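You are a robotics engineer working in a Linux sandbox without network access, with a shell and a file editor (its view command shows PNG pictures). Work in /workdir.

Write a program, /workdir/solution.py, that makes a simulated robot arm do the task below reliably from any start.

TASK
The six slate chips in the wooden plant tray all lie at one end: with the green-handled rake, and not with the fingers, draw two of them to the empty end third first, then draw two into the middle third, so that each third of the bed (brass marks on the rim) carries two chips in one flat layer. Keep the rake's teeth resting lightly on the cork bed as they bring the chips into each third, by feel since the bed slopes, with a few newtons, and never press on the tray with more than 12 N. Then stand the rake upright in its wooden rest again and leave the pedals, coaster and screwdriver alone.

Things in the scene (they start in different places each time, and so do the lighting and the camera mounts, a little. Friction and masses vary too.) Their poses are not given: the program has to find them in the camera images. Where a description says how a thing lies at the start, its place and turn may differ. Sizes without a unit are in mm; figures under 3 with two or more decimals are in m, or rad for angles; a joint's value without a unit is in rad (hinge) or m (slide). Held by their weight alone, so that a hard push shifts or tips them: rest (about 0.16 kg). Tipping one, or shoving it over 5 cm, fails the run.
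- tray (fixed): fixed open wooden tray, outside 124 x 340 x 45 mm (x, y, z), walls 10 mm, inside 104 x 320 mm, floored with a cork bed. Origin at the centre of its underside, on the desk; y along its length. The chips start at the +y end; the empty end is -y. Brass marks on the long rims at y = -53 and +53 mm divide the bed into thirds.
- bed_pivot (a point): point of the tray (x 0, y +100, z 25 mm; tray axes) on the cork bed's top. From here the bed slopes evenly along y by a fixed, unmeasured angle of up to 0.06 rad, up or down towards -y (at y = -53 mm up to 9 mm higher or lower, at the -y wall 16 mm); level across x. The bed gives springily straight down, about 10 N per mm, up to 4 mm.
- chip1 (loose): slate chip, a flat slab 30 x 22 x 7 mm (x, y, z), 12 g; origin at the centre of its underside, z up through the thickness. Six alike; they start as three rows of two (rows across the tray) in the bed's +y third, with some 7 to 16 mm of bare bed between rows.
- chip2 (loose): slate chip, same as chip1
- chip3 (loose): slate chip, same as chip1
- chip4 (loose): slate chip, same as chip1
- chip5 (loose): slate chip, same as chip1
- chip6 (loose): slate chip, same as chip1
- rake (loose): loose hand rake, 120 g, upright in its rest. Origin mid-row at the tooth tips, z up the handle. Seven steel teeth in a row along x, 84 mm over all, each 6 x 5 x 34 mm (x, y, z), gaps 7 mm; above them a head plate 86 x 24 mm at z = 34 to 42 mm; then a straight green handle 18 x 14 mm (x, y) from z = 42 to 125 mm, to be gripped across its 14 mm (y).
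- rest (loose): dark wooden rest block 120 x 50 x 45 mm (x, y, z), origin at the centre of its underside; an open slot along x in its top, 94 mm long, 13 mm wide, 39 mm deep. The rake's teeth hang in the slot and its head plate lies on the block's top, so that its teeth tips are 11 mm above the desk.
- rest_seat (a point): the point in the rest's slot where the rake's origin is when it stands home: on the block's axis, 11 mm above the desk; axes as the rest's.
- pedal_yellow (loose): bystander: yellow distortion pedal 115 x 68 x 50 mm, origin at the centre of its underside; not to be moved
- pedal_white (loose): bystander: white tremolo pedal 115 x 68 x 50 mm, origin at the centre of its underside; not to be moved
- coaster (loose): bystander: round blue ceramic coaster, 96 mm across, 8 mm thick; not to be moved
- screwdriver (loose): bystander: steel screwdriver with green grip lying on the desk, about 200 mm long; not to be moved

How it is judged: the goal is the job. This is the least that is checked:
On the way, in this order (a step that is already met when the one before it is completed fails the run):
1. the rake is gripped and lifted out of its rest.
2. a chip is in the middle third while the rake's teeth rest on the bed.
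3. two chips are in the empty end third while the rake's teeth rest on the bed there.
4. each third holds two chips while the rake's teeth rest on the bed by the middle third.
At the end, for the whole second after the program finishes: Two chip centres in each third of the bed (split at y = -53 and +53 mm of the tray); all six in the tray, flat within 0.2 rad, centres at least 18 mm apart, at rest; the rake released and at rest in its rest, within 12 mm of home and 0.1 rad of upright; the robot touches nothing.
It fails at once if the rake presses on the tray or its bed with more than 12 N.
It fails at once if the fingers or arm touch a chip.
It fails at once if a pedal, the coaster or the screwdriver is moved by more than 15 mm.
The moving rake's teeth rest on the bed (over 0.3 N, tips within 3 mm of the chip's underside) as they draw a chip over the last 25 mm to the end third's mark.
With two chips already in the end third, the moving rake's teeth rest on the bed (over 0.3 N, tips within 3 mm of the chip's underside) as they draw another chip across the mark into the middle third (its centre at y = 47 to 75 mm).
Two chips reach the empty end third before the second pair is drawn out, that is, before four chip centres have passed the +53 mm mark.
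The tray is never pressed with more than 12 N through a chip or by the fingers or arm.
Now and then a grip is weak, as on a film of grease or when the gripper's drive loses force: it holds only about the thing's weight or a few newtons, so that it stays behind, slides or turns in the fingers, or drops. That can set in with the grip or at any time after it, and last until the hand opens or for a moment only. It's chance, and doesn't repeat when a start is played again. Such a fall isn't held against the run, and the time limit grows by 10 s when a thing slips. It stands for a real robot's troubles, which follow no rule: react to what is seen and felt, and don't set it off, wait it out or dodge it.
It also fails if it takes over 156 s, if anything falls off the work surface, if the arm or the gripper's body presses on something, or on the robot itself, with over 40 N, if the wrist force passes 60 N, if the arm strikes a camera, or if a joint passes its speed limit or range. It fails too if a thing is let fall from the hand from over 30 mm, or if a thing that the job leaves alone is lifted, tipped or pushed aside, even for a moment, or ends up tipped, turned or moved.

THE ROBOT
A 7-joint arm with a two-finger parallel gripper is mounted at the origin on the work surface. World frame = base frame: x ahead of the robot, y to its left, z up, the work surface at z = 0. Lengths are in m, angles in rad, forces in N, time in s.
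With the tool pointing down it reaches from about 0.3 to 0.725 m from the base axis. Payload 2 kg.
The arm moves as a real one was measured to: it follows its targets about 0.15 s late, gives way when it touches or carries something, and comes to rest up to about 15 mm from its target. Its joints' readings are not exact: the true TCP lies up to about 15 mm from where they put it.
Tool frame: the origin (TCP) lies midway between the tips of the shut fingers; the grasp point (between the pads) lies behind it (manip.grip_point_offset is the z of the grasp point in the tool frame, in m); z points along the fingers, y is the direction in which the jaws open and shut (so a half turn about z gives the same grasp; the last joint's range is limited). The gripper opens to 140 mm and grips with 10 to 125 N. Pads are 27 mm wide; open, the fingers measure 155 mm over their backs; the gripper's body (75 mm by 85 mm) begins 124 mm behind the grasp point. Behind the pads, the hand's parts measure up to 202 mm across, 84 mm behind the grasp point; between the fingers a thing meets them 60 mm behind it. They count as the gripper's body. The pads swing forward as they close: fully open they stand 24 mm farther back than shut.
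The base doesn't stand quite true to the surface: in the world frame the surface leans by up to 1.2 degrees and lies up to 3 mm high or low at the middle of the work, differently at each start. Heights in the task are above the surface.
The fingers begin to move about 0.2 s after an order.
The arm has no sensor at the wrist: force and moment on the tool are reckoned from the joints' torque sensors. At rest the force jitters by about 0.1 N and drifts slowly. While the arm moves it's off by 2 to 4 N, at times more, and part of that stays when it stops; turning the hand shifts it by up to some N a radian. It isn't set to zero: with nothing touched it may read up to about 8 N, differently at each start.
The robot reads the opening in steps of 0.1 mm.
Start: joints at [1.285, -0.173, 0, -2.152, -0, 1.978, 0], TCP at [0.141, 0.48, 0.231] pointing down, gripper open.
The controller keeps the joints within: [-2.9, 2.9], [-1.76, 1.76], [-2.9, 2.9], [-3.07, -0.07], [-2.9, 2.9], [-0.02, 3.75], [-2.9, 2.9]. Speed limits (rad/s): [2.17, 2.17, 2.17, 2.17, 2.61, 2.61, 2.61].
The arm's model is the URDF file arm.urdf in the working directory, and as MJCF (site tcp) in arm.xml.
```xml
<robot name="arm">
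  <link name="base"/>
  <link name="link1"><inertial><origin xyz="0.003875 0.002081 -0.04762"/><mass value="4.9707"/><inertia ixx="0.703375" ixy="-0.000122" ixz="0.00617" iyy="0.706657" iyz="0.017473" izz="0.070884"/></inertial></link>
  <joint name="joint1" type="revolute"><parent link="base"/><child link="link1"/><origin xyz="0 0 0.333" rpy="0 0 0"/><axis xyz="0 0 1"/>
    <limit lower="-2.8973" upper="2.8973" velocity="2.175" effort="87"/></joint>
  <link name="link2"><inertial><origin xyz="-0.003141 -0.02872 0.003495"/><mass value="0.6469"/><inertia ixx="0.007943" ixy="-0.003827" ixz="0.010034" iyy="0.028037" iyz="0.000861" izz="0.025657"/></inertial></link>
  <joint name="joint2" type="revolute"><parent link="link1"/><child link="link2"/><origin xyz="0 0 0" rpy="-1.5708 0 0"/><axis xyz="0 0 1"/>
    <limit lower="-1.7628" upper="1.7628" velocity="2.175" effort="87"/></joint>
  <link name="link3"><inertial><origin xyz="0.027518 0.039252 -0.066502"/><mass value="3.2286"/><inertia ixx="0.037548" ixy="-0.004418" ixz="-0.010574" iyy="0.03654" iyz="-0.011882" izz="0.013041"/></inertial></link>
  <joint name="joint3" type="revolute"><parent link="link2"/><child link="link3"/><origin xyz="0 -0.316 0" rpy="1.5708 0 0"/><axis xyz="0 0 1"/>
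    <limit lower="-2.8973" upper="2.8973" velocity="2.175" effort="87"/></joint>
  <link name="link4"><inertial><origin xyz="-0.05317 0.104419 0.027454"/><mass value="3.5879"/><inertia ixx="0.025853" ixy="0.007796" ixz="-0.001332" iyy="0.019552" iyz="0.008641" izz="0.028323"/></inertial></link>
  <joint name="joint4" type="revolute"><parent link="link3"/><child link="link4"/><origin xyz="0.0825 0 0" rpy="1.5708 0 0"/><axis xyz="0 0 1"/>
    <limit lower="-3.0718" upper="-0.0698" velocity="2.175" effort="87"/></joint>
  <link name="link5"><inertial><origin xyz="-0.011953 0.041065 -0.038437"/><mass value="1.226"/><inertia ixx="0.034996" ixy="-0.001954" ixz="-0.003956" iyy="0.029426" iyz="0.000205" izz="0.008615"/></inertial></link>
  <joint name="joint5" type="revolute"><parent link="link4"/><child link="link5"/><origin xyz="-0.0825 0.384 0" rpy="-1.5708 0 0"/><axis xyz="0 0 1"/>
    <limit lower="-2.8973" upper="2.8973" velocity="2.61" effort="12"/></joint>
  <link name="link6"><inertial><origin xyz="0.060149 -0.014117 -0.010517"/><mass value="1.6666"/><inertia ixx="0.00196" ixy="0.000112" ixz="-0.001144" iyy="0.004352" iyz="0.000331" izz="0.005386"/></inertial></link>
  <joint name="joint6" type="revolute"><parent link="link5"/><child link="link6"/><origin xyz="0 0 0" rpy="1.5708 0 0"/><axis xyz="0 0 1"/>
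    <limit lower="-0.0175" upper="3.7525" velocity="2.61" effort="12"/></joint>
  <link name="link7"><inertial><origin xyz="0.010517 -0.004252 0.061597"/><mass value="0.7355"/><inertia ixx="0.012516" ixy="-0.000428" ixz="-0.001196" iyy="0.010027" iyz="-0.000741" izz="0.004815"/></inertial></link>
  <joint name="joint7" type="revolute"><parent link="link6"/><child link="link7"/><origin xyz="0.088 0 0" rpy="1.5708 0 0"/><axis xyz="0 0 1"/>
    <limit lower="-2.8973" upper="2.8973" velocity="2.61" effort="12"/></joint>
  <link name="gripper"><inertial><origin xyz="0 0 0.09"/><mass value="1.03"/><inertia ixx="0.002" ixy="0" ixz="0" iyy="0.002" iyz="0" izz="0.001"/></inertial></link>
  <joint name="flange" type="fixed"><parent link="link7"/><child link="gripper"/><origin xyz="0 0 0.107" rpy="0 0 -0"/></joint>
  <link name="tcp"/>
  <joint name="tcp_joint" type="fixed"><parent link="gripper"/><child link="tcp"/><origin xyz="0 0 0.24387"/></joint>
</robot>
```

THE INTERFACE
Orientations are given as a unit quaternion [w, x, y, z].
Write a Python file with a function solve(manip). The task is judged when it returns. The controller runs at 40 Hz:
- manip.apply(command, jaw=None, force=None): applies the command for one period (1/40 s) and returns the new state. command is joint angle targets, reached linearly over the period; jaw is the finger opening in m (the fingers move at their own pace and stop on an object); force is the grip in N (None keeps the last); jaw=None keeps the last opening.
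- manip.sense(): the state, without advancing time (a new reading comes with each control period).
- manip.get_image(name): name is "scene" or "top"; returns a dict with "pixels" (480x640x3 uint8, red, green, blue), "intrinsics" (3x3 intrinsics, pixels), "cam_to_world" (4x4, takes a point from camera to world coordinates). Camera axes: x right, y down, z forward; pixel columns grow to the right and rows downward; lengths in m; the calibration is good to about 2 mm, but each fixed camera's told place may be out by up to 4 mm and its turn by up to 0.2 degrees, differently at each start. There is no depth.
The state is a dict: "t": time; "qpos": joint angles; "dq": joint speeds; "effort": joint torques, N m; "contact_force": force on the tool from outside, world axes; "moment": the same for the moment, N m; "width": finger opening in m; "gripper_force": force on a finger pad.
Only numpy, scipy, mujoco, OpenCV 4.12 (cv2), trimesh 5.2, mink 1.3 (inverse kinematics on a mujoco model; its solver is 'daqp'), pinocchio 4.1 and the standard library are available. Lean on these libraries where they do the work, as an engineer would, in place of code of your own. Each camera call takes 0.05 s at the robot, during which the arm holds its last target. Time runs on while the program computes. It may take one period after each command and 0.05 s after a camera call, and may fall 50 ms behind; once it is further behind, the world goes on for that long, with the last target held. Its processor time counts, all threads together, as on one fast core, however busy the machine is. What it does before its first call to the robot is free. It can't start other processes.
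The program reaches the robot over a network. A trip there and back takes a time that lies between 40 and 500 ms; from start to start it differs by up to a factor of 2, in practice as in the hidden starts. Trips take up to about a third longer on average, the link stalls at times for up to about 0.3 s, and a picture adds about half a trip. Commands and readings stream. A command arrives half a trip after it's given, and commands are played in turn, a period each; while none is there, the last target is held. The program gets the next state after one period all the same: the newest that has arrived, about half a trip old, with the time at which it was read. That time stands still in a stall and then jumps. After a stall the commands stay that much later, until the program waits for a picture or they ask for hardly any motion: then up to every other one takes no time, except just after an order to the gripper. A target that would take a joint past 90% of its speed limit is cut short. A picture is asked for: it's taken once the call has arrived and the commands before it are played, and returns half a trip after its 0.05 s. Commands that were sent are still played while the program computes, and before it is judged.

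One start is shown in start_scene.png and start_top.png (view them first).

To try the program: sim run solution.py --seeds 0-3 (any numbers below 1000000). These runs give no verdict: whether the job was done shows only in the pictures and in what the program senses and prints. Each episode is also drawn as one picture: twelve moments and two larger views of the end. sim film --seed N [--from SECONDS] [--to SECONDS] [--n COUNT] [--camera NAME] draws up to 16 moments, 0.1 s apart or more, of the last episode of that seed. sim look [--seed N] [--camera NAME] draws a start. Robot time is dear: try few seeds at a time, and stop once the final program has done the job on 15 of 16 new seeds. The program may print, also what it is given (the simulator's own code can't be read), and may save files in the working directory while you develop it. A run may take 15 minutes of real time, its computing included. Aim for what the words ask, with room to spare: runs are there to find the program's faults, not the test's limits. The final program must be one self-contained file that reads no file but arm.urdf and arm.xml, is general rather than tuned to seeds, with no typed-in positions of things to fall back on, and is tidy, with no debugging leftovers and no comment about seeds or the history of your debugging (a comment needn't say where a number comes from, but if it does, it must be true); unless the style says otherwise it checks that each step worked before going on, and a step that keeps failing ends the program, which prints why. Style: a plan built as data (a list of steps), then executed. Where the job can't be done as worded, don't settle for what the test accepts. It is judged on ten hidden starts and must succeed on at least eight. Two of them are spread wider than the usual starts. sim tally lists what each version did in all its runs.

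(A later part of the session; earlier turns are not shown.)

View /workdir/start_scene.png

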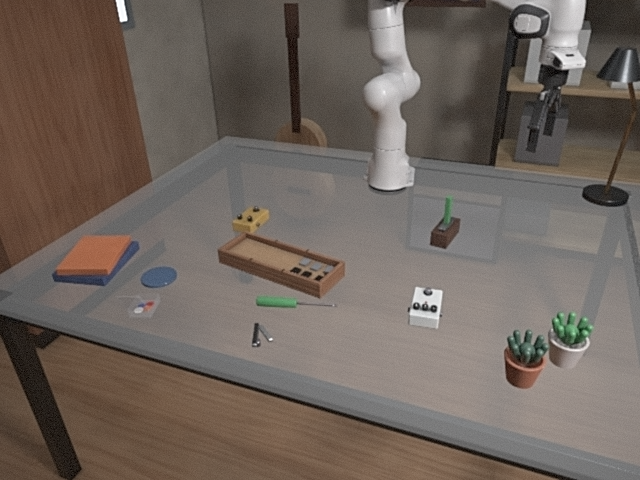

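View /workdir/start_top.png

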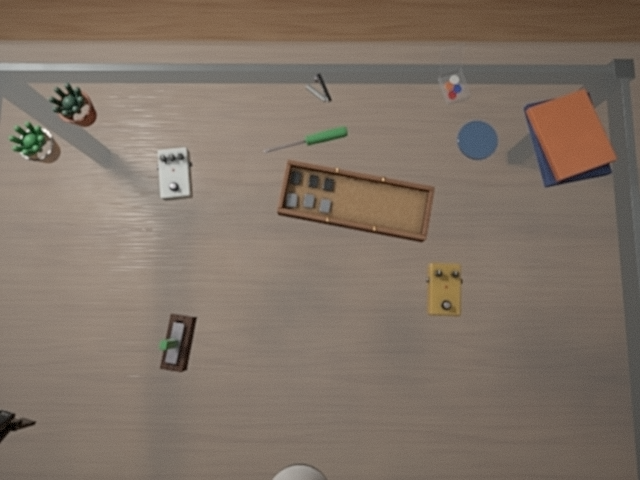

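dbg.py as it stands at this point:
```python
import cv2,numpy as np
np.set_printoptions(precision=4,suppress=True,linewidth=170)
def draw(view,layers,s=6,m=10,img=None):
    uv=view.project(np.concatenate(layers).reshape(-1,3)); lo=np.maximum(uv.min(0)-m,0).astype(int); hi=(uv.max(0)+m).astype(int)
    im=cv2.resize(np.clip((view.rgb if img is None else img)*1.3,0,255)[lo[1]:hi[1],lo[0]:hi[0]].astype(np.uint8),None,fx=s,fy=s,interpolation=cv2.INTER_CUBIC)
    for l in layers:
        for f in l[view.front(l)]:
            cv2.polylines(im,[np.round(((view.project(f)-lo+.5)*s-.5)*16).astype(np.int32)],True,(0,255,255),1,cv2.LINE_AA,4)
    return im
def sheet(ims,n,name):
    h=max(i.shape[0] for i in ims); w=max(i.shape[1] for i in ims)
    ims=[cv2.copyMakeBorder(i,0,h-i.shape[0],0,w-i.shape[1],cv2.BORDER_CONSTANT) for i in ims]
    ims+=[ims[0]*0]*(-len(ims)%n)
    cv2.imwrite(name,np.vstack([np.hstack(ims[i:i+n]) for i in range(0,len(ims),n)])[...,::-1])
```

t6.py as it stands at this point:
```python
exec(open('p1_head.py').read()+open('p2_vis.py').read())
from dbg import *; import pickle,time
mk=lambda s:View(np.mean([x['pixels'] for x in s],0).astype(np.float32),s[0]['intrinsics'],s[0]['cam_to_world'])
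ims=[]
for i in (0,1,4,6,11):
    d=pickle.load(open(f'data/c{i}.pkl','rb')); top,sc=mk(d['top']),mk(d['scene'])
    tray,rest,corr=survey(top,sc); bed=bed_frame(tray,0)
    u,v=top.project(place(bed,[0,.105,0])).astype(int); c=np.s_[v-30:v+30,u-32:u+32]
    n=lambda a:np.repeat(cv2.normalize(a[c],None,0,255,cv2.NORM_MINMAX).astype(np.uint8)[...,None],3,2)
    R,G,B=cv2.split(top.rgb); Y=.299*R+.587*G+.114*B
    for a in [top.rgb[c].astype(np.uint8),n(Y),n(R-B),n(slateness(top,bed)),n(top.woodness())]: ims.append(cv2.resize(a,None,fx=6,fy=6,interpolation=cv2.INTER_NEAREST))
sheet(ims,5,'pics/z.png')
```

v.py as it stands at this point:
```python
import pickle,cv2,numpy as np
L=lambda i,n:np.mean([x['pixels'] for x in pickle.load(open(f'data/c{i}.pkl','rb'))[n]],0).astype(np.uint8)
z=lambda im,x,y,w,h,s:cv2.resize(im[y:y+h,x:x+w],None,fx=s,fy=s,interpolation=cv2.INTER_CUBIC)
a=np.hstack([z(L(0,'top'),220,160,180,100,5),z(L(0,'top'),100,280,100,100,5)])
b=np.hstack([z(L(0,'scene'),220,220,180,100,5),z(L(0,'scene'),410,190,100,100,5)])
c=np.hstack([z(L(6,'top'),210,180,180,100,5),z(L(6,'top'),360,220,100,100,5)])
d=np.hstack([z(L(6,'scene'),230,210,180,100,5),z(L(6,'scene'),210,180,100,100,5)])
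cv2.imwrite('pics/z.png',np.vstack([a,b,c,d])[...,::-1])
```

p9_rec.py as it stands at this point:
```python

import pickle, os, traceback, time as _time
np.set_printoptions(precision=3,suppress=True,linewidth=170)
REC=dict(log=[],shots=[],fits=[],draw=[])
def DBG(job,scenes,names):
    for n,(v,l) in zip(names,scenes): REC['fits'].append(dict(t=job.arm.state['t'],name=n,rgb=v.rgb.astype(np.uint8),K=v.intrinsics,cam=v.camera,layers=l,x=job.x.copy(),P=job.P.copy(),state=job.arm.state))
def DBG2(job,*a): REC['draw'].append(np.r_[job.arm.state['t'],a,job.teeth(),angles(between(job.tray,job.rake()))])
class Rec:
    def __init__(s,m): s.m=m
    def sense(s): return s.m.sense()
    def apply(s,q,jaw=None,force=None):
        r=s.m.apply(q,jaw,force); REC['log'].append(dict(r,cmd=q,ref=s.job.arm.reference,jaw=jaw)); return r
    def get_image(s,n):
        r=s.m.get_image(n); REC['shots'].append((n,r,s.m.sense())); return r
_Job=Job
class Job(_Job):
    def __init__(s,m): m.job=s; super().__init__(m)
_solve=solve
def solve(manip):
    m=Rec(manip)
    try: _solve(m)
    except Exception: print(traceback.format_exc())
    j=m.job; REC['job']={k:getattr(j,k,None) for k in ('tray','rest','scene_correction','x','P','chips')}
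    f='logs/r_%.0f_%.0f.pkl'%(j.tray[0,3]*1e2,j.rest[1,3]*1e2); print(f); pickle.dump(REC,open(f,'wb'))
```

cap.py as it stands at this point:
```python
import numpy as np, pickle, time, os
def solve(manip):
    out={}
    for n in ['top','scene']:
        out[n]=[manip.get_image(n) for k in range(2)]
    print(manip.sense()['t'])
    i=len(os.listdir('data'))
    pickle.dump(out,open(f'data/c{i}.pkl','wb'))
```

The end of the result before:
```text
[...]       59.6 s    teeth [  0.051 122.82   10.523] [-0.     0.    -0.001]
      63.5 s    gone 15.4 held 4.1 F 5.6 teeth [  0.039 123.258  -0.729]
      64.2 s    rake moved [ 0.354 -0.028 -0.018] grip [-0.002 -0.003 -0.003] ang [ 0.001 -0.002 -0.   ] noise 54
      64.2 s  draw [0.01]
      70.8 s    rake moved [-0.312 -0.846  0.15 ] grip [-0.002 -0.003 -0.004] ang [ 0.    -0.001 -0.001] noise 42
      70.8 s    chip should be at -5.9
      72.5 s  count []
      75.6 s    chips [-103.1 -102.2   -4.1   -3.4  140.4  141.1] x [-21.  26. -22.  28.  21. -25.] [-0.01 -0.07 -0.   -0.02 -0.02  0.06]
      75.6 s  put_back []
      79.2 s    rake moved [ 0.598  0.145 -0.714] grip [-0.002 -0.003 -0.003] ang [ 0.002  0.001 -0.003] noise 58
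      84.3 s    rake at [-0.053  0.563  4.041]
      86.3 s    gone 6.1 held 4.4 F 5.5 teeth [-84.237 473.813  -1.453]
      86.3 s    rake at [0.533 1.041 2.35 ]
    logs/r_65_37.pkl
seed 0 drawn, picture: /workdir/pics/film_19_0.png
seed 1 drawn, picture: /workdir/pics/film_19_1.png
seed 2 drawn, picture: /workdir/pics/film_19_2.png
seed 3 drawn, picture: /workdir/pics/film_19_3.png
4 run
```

```bash
cd /workdir; cat > t7.py <<'E'
exec(open('p1_head.py').read()+open('p2_vis.py').read()+open('p3_arm.py').read())
from dbg import *; import pickle,sys
ims=[]
for f,ks in (('r_54_22',(2,3,6,12)),('r_65_36',(2,3,6,12))):
  R=pickle.load(open(f'logs/{f}.pkl','rb'))
  for k in ks:
    f=R['fits'][k]; v=View(f['rgb'].astype(np.float32),f['K'],f['cam']); 
    uv=v.project(np.concatenate(f['layers']).reshape(-1,3)); lo=np.maximum(uv.min(0)-4,0).astype(int); hi=(uv.max(0)+4).astype(int)
    b=cv2.resize(np.clip(v.rgb*1.3,0,255)[lo[1]:hi[1],lo[0]:hi[0]].astype(np.uint8),None,fx=8,fy=8,interpolation=cv2.INTER_CUBIC)
    ims.append(np.hstack([draw(v,f['layers'],8,4),b]))
sheet(ims,3,'pics/z.png')
E
python t7.py
```

View /workdir/pics/z.png

View /workdir/pics/film_19_0.png

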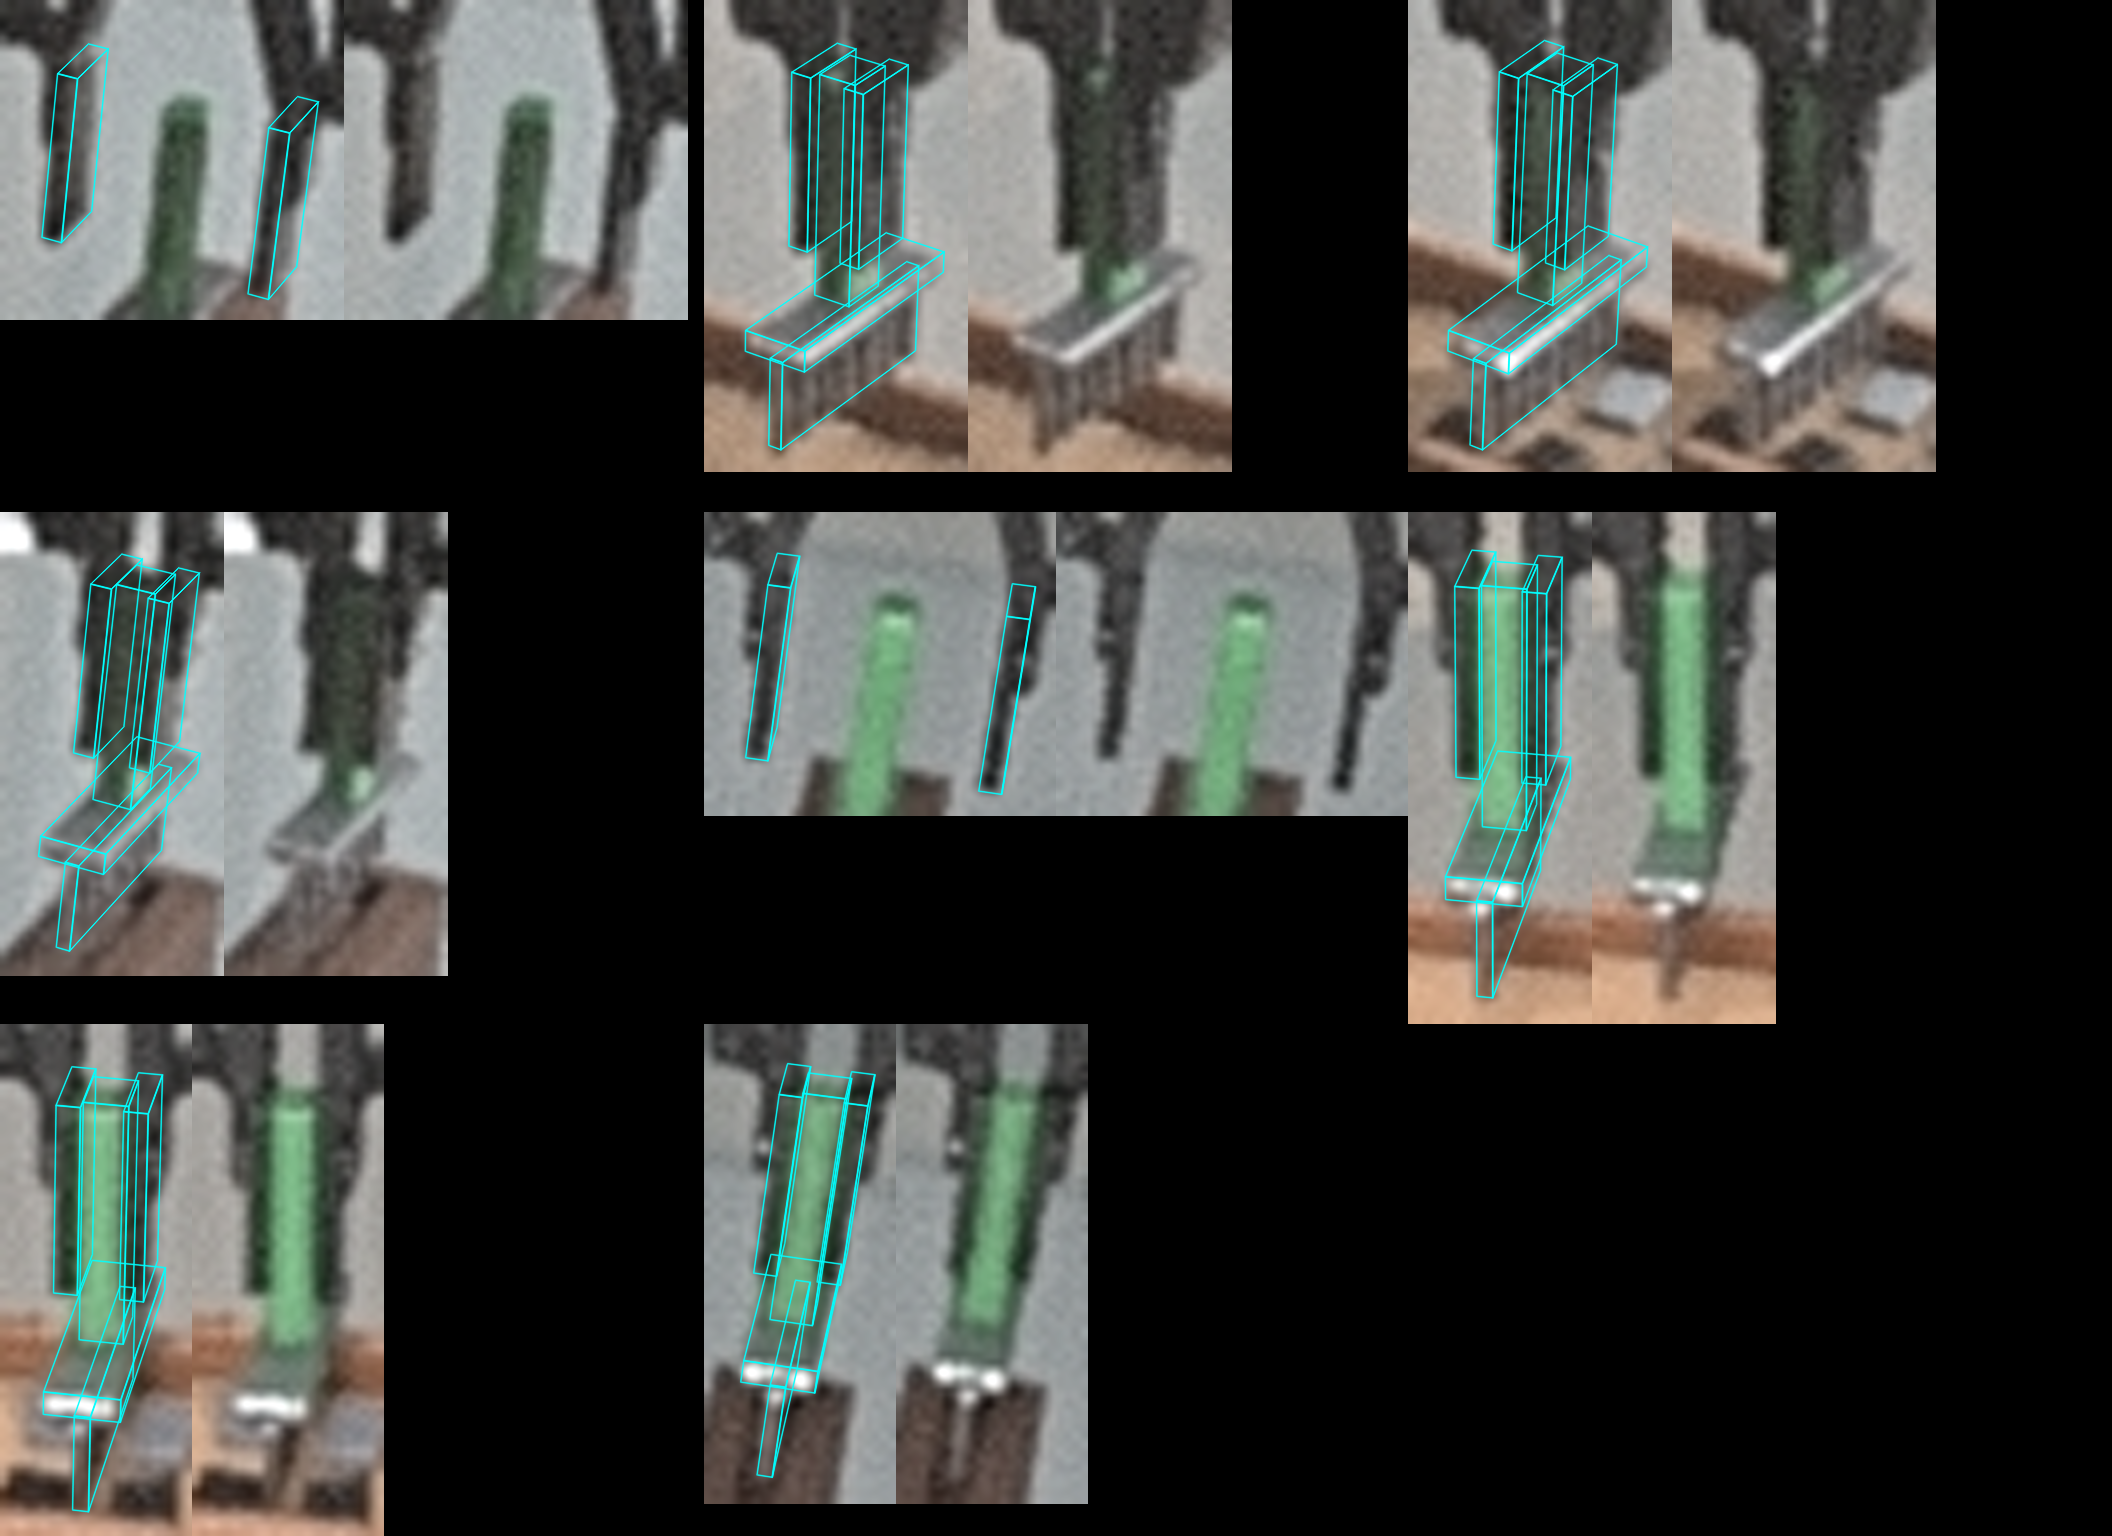

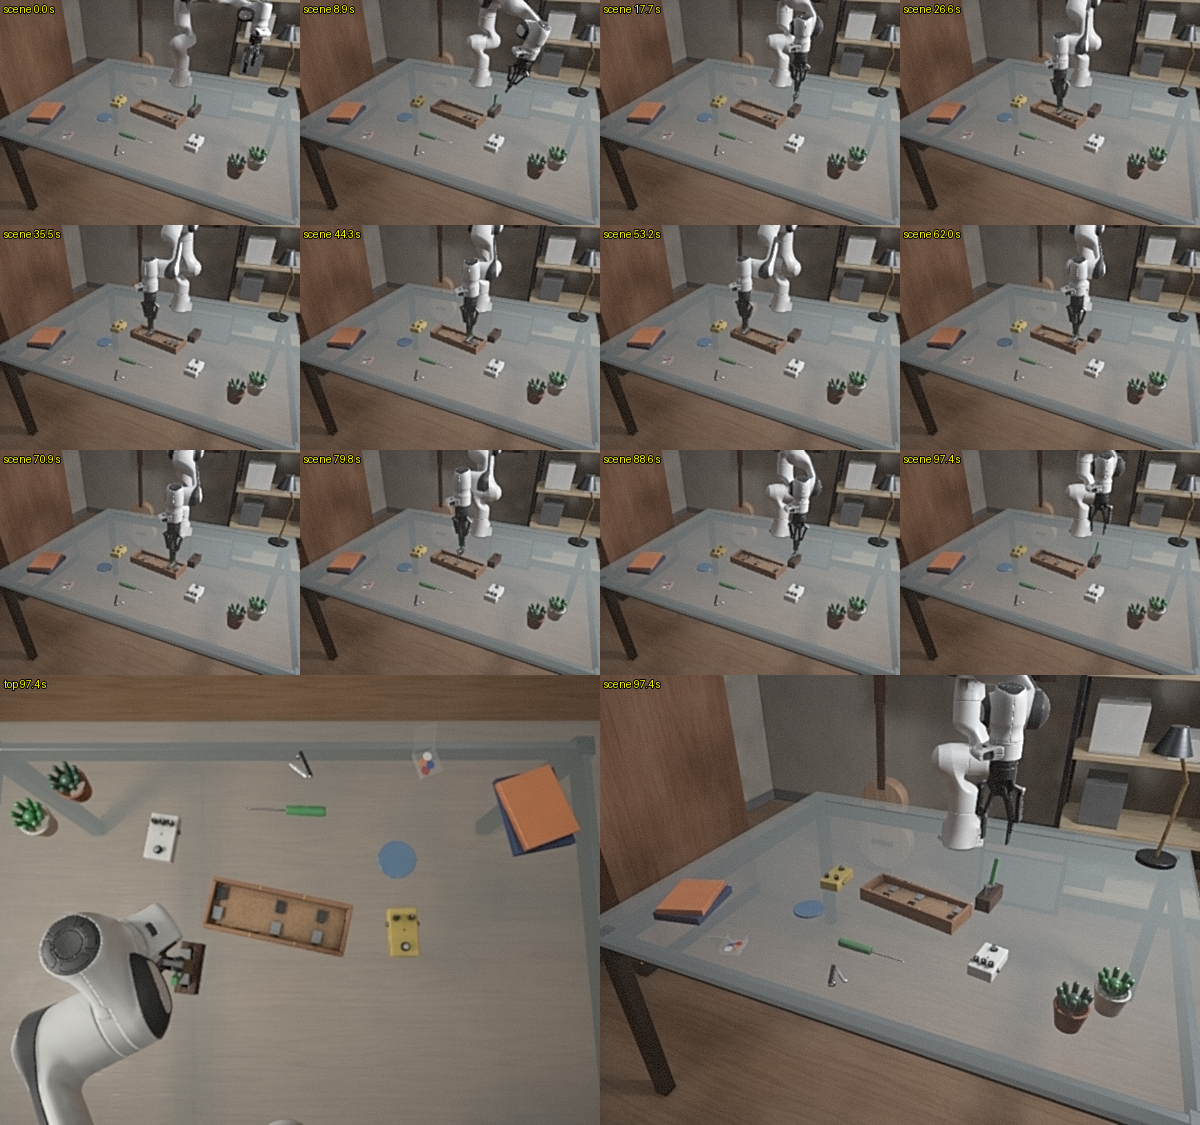

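```bash
cd /workdir; cat > t8.py <<'E'
exec(open('p1_head.py').read()+open('p2_vis.py').read()+open('p3_arm.py').read())
from dbg import *; import pickle,sys
ims=[]
for f in ('r_54_22','r_65_36','r_45_33','r_65_37'):
    R=pickle.load(open(f'logs/{f}.pkl','rb')); J=R['job']; tray=J['tray']; sl=J['x'][13]; ch=J['chips']; bed=bed_frame(tray,sl)
    print(f,'corr',J['scene_correction'][:3,3]*1e3,angles(J['scene_correction']),'lean',angles(tray),'x',J['x'])
    F=R['fits'][-1]; Fc=R['fits'][-2]
    for cam in (F['cam'],Fc['cam']):
      sc=View(F['rgb'].astype(np.float32),F['K'],cam)
      o=[]
      for k in range(3):
        g=lambda x:[(sc,[tray_shell(tray)]+[chip_box(bed,c+[x[0],x[1],0]) for c in ch[2*k:2*k+2]])]
        o.append(fit([Patch(*g([0,0])[0],focus=g([0,0])[0][1][1:])],g,np.zeros(2),spread(.004,.004))[0]*1e3)
      print('  chip shift in scene',*o)
    ims.append(draw(sc,tray_model(tray,sl,ch),7,4))
    for k in (8,11):
        F=R['fits'][k]; v=View(F['rgb'].astype(np.float32),F['K'],F['cam']); ims.append(draw(v,F['layers'][3:]+[chip_box(bed,c) for c in (ch[:2] if k==8 else ch[2:4])],10,6))
sheet(ims,3,'pics/z.png')
E
python t8.py
```

View /workdir/pics/z.png

```text
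r_54_22 corr [ -1.9062  22.5569 -13.0707] [ 0.0074 -0.0015 -0.0016] lean [ 0.0095  0.0181 -0.2147] x [ 0.0031  0.0048  0.0066 -0.0006  0.0151  0.0053 -0.0151 -0.0046  0.0002 -0.0068 -0.0006  0.0012 -0.009   0.0492]
  chip shift in scene [-0.7147 -2.5782] [0.2461 0.1166] [ 1.0473 -0.1441]
  chip shift in scene [-1.8791 -3.3907] [-0.6643 -0.5596] [ 0.2908 -0.3775]
r_65_36 corr [13.0823 11.3375 -2.1663] [ 0.0119 -0.0041  0.006 ] lean [ 0.0054 -0.0014  0.1978] x [ 0.0003 -0.0029  0.0097 -0.0015  0.0091 -0.0056 -0.0153 -0.0074  0.0081 -0.0073 -0.0024  0.0005 -0.0024 -0.0165]
  chip shift in scene [0.0292 0.038 ] [1.5112 1.267 ] [-1.9036  2.0725]
  chip shift in scene [-4.323  -1.9581] [-2.2463 -0.518 ] [-0.2433  0.5698]
r_45_33 corr [  9.1979   5.2914 -15.681 ] [ 0.0043 -0.0102  0.0031] lean [ 0.0161 -0.0071 -0.1812] x [ 0.0015  0.0096  0.0057  0.0025  0.0137  0.0034 -0.0101  0.0001  0.0004  0.0005  0.0001 -0.      0.0058  0.0256]
  chip shift in scene [-2.8665 -3.528 ] [ 0.2334 -1.345 ] [2.3593 0.5004]
  chip shift in scene [-4.8173 -4.1331] [-1.6526 -1.8742] [0.8349 0.318 ]
r_65_37 corr [ 6.5525  6.7913 -7.6822] [ 0.0058 -0.0055  0.0042] lean [-0.0026 -0.0176  0.0347] x [ 0.0002  0.0102  0.0068  0.0027  0.015   0.007  -0.0101 -0.0039 -0.0014 -0.001  -0.002  -0.0032 -0.003  -0.0274]
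  chip shift in scene [-3.4283 -2.4986] [-1.803  -0.5489] [3.4642 1.2174]
  chip shift in scene [-4.438  -2.9033] [-2.584  -0.8989] [2.496  0.9741]
```

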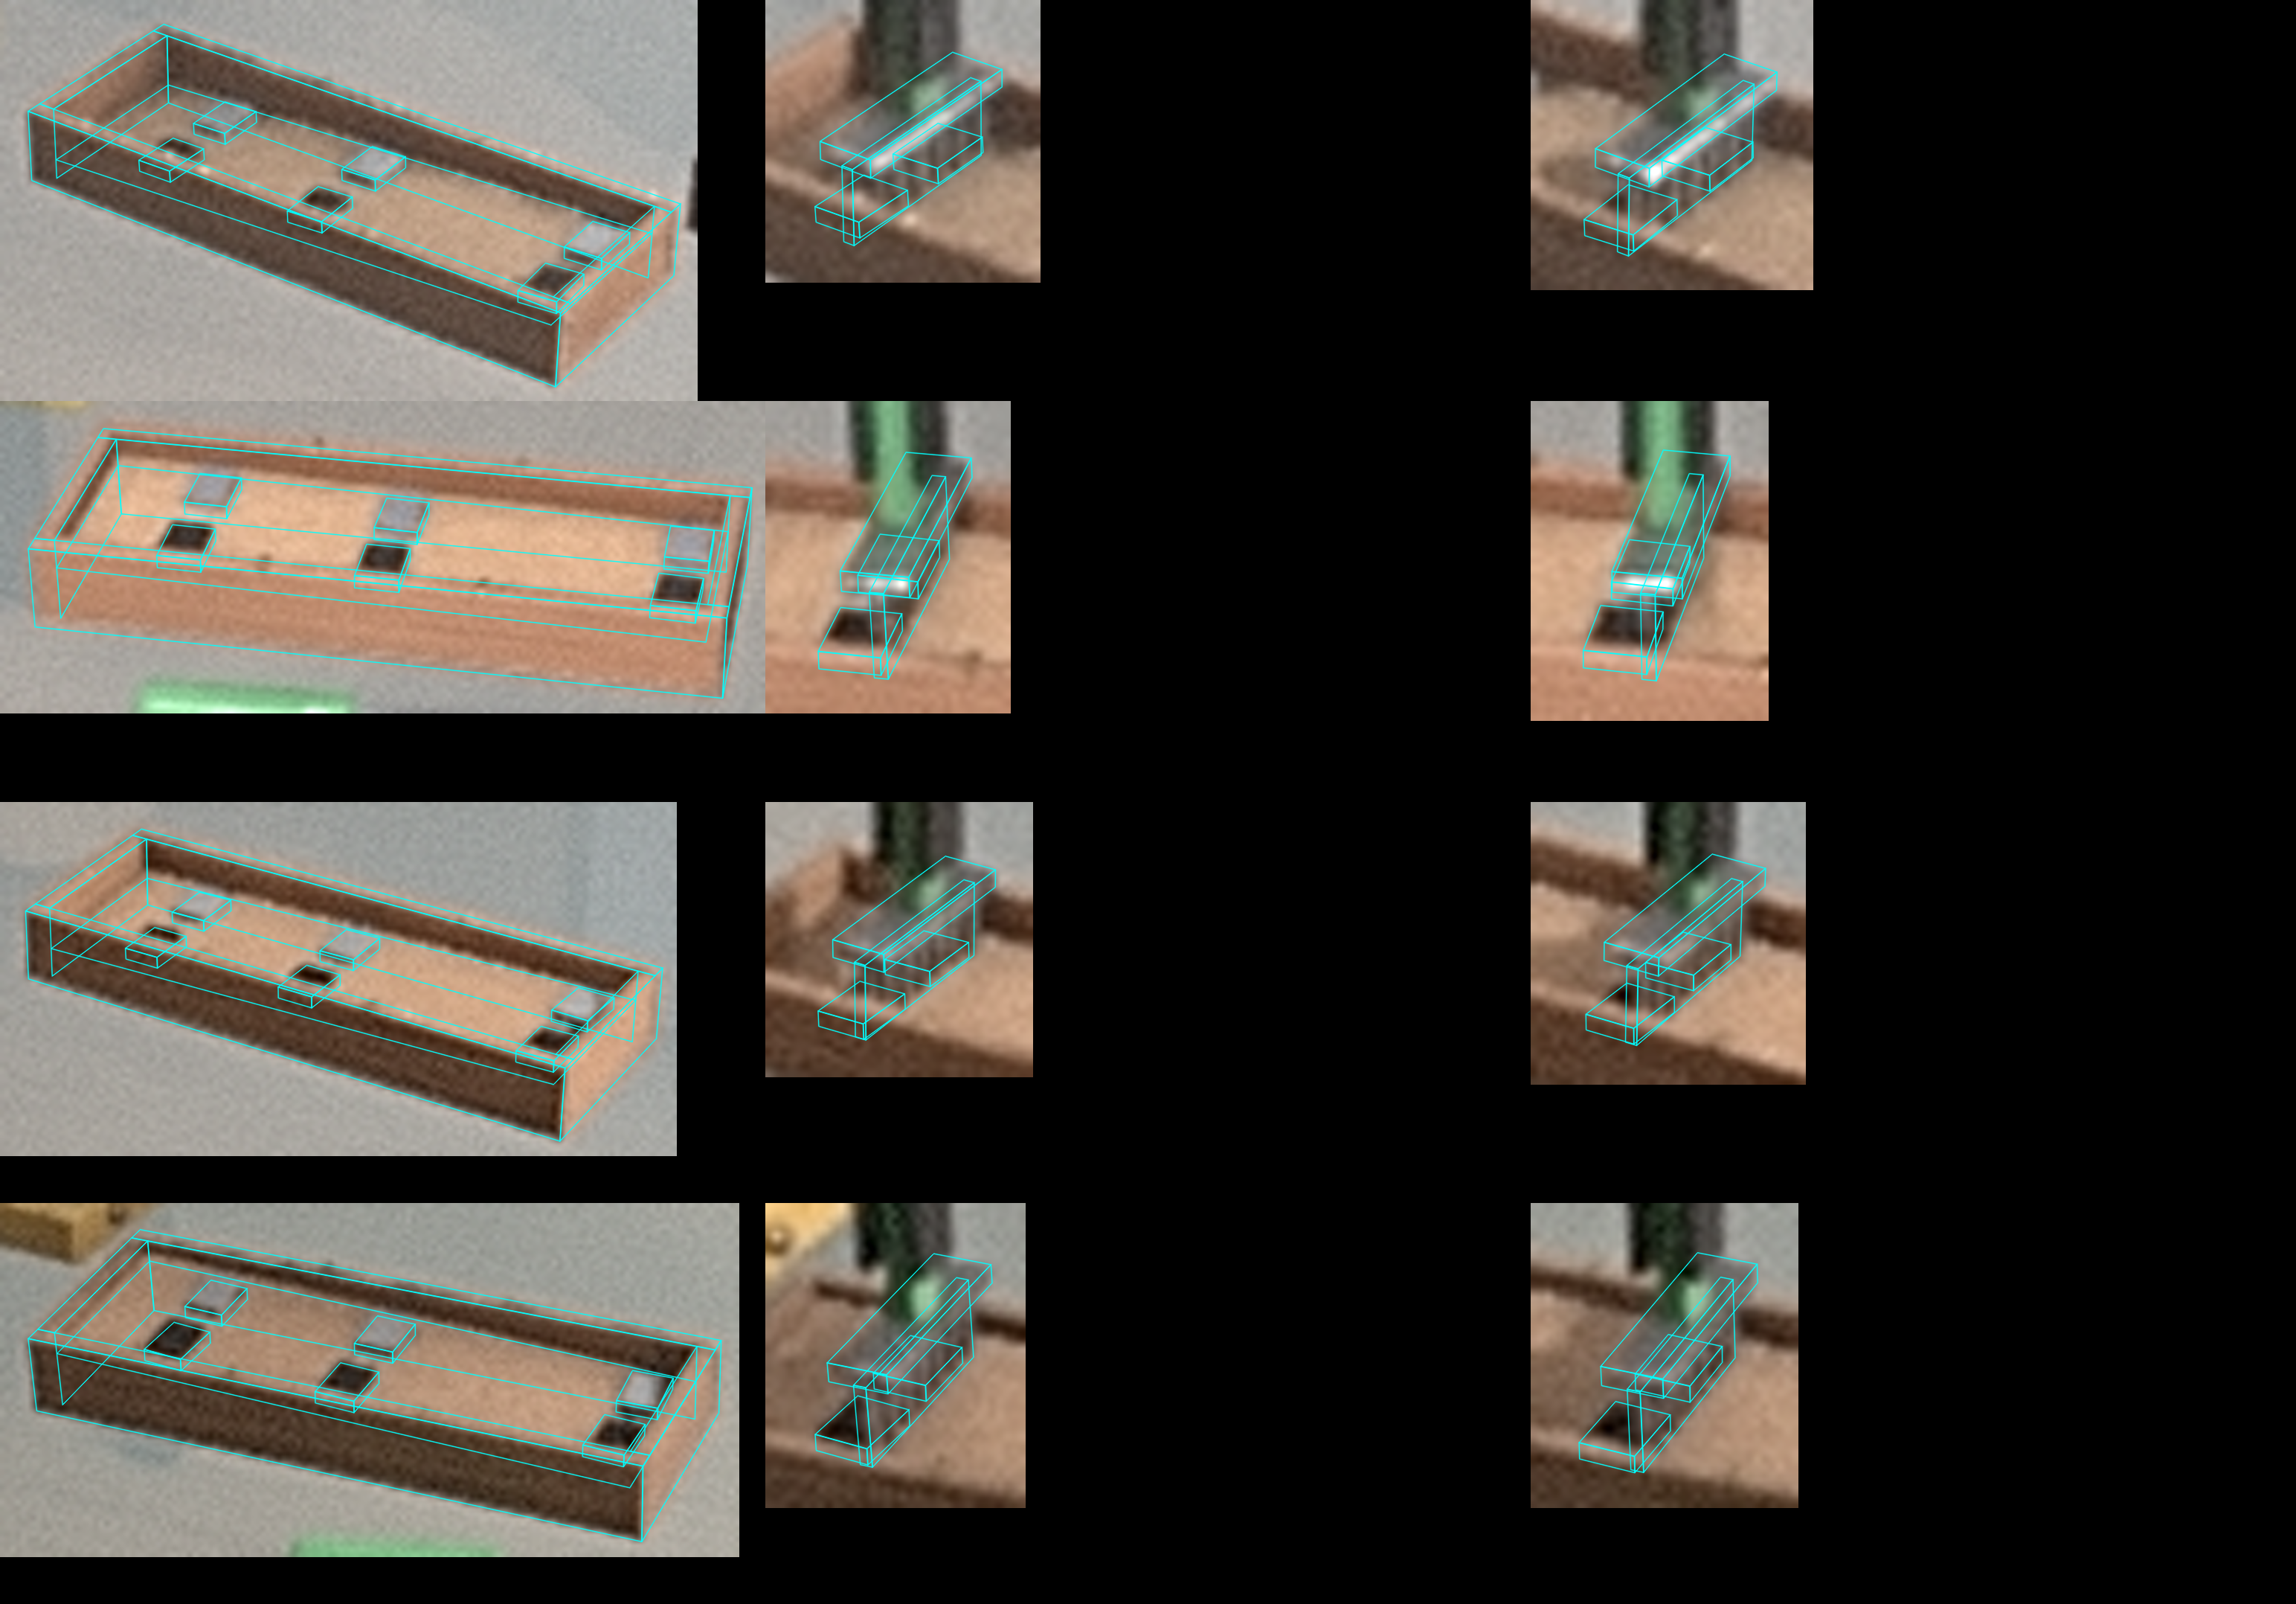

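```bash
cd /workdir; cat > t9.py <<'E'
exec(open('p1_head.py').read()+open('p2_vis.py').read())
from dbg import *; import pickle,time
mk=lambda s:View(np.mean([x['pixels'] for x in s],0).astype(np.float32),s[0]['intrinsics'],s[0]['cam_to_world'])
def edge(im,p0,p1,n=14):
    p0,p1=np.array(p0,float),np.array(p1,float); d=(p1-p0)/np.linalg.norm(p1-p0); nn=np.array([-d[1],d[0]]); out=[]
    for u in np.linspace(0,1,n):
        c=p0+(p1-p0)*u; s=np.arange(-8,8.01,.25); g=c+s[:,None,None]*nn+np.arange(-8,9)[None,:,None]*d
        pr=cv2.remap(im,g[...,0].astype('f'),g[...,1].astype('f'),cv2.INTER_CUBIC).mean(1); gr=np.linalg.norm(np.gradient(pr,axis=0),axis=-1); k=gr.argmax(); w=np.clip(gr-gr[k]*.6,0,9)*(abs(s-s[k])<2); out.append((w*s).sum()/w.sum())
    out=np.array(out); u=np.linspace(0,1,n); return (out-np.polyval(np.polyfit(u,out,1),u)).round(2)
d=pickle.load(open('data/c1.pkl','rb')); print(edge(mk(d['top']).rgb,(15,46),(625,47))); 
d=pickle.load(open('data/c3.pkl','rb')); print(edge(mk(d['top']).rgb,(15,37),(625,46))); 
d=pickle.load(open('data/c0.pkl','rb')); print(edge(mk(d['scene']).rgb,(40,316),(540,470)))
A=[]
for i in range(12):
    d=pickle.load(open(f'data/c{i}.pkl','rb')); top,sc=mk(d['top']),mk(d['scene'])
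    tray,rest,corr=survey(top,sc); ch=measure_chips(top,tray,0,spot_chips(top,bed_frame(tray,0))); o=[]
    for v in (top,sc):
        c=corr if v is sc else np.eye(4)
        f=lambda x:[(v.moved(pose(roll=x[0],pitch=x[1])),tray_model(tray@pose(yaw=x[2])@np.diag([1+x[3],1+x[4],1+x[5],1]),x[6],ch))]
        x0=np.zeros(7)
        if v is sc: 
            uv=v.moved(corr).project(tray[:3,3])-v.project(tray[:3,3]); x0[:2]=uv[1]/535,-uv[0]/535
        x,_=fit([Patch(*f(x0)[0])],f,x0,spread(.01,.01,.02,.05,.05,.05 if v is sc else .001,.03),rounds=8); o+=[x[3]*124,x[4]*340,x[5]*45]
    print(i,np.round(o,1),corr[:3,3]*1e3,angles(corr),angles(tray)[:2]); A.append(o)
print(np.mean(A,0),np.std(A,0))
E
OMP_NUM_THREADS=1 python t9.py
```

```text
[-0.07 -0.16  0.09  0.05  0.11 -0.1  -0.01  0.08  0.13 -0.02 -0.01  0.03  0.14 -0.25]
[-0.25 -0.01  0.08  0.06 -0.21  0.32  0.19  0.32 -0.09 -0.26 -0.24  0.02  0.09 -0.03]
[ 6.02  6.34  5.84  4.21 -7.55 -6.83 -6.36 -5.92 -5.45 -4.94 -4.4  -3.87  9.89 13.02]
0 [-0.3 -0.3  0.   2.2 -1.1 -1.4] [13.5031 11.6118 -2.3619] [ 0.0121 -0.0044  0.006 ] [ 0.0052 -0.0013]
1 [ 1.9  2.   0.  -1.4 -3.  -0.6] [ -1.9451  22.2581 -13.0097] [ 0.0072 -0.0015 -0.0014] [0.0094 0.0179]
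2 [-0.3  1.9  0.   1.2 -4.1 -2.2] [  9.1979   5.2914 -15.681 ] [ 0.0043 -0.0102  0.0031] [ 0.0161 -0.0071]
3 [-0.2  0.  -0.   0.6 -2.4 -1.6] [ 6.5525  6.7913 -7.6822] [ 0.0058 -0.0055  0.0042] [-0.0026 -0.0176]
4 [ 0.4  1.8  0.  -0.9 -0.4 -0.9] [-3.7475 17.2426 -3.681 ] [ 0.0088  0.0018 -0.0011] [-0.0067  0.0231]
5 [-0.4 -0.3  0.  -1.6  0.8 -0.7] [-0.2405 13.4868 -5.8889] [ 0.007   0.0012 -0.0065] [0.02   0.0072]
6 [ 1.9  1.1 -0.   1.8 -0.5 -0.3] [ 1.9638  7.8701 -0.004 ] [ 0.0057 -0.0001  0.004 ] [-0.0035  0.0242]
7 [-0.3 -1.1  0.  -1.1 -1.2 -1. ] [-1.5232 10.013  -7.8231] [ 0.0053 -0.002  -0.0042] [0.0154 0.004 ]
8 [-0.9  0.3  0.   0.6 -0.6 -1.3] [-0.7596 12.4838 -6.8429] [ 0.0104 -0.0008 -0.001 ] [-0.0031  0.0144]
9 [-0.6  0.2 -0.   0.7 -1.9 -1.9] [  0.5593   8.6552 -11.7246] [ 0.0068 -0.0042 -0.0029] [0.0012 0.0048]
10 [ 4.1  0.4  0.   0.6 -3.2 -1. ] [ -0.0814   4.4134 -10.5037] [ 0.0039 -0.003   0.0082] [-0.0051  0.0171]
11 [-0.6 -1.3 -0.  -0.4 -2.3 -1.9] [  5.989    3.3965 -14.8277] [ 0.0031 -0.0002  0.0041] [-0.0093  0.0037]
[ 0.3846  0.3905  0.0013  0.201  -1.6428 -1.222 ] [1.4271 1.065  0.0085 1.1978 1.3553 0.5655]
```

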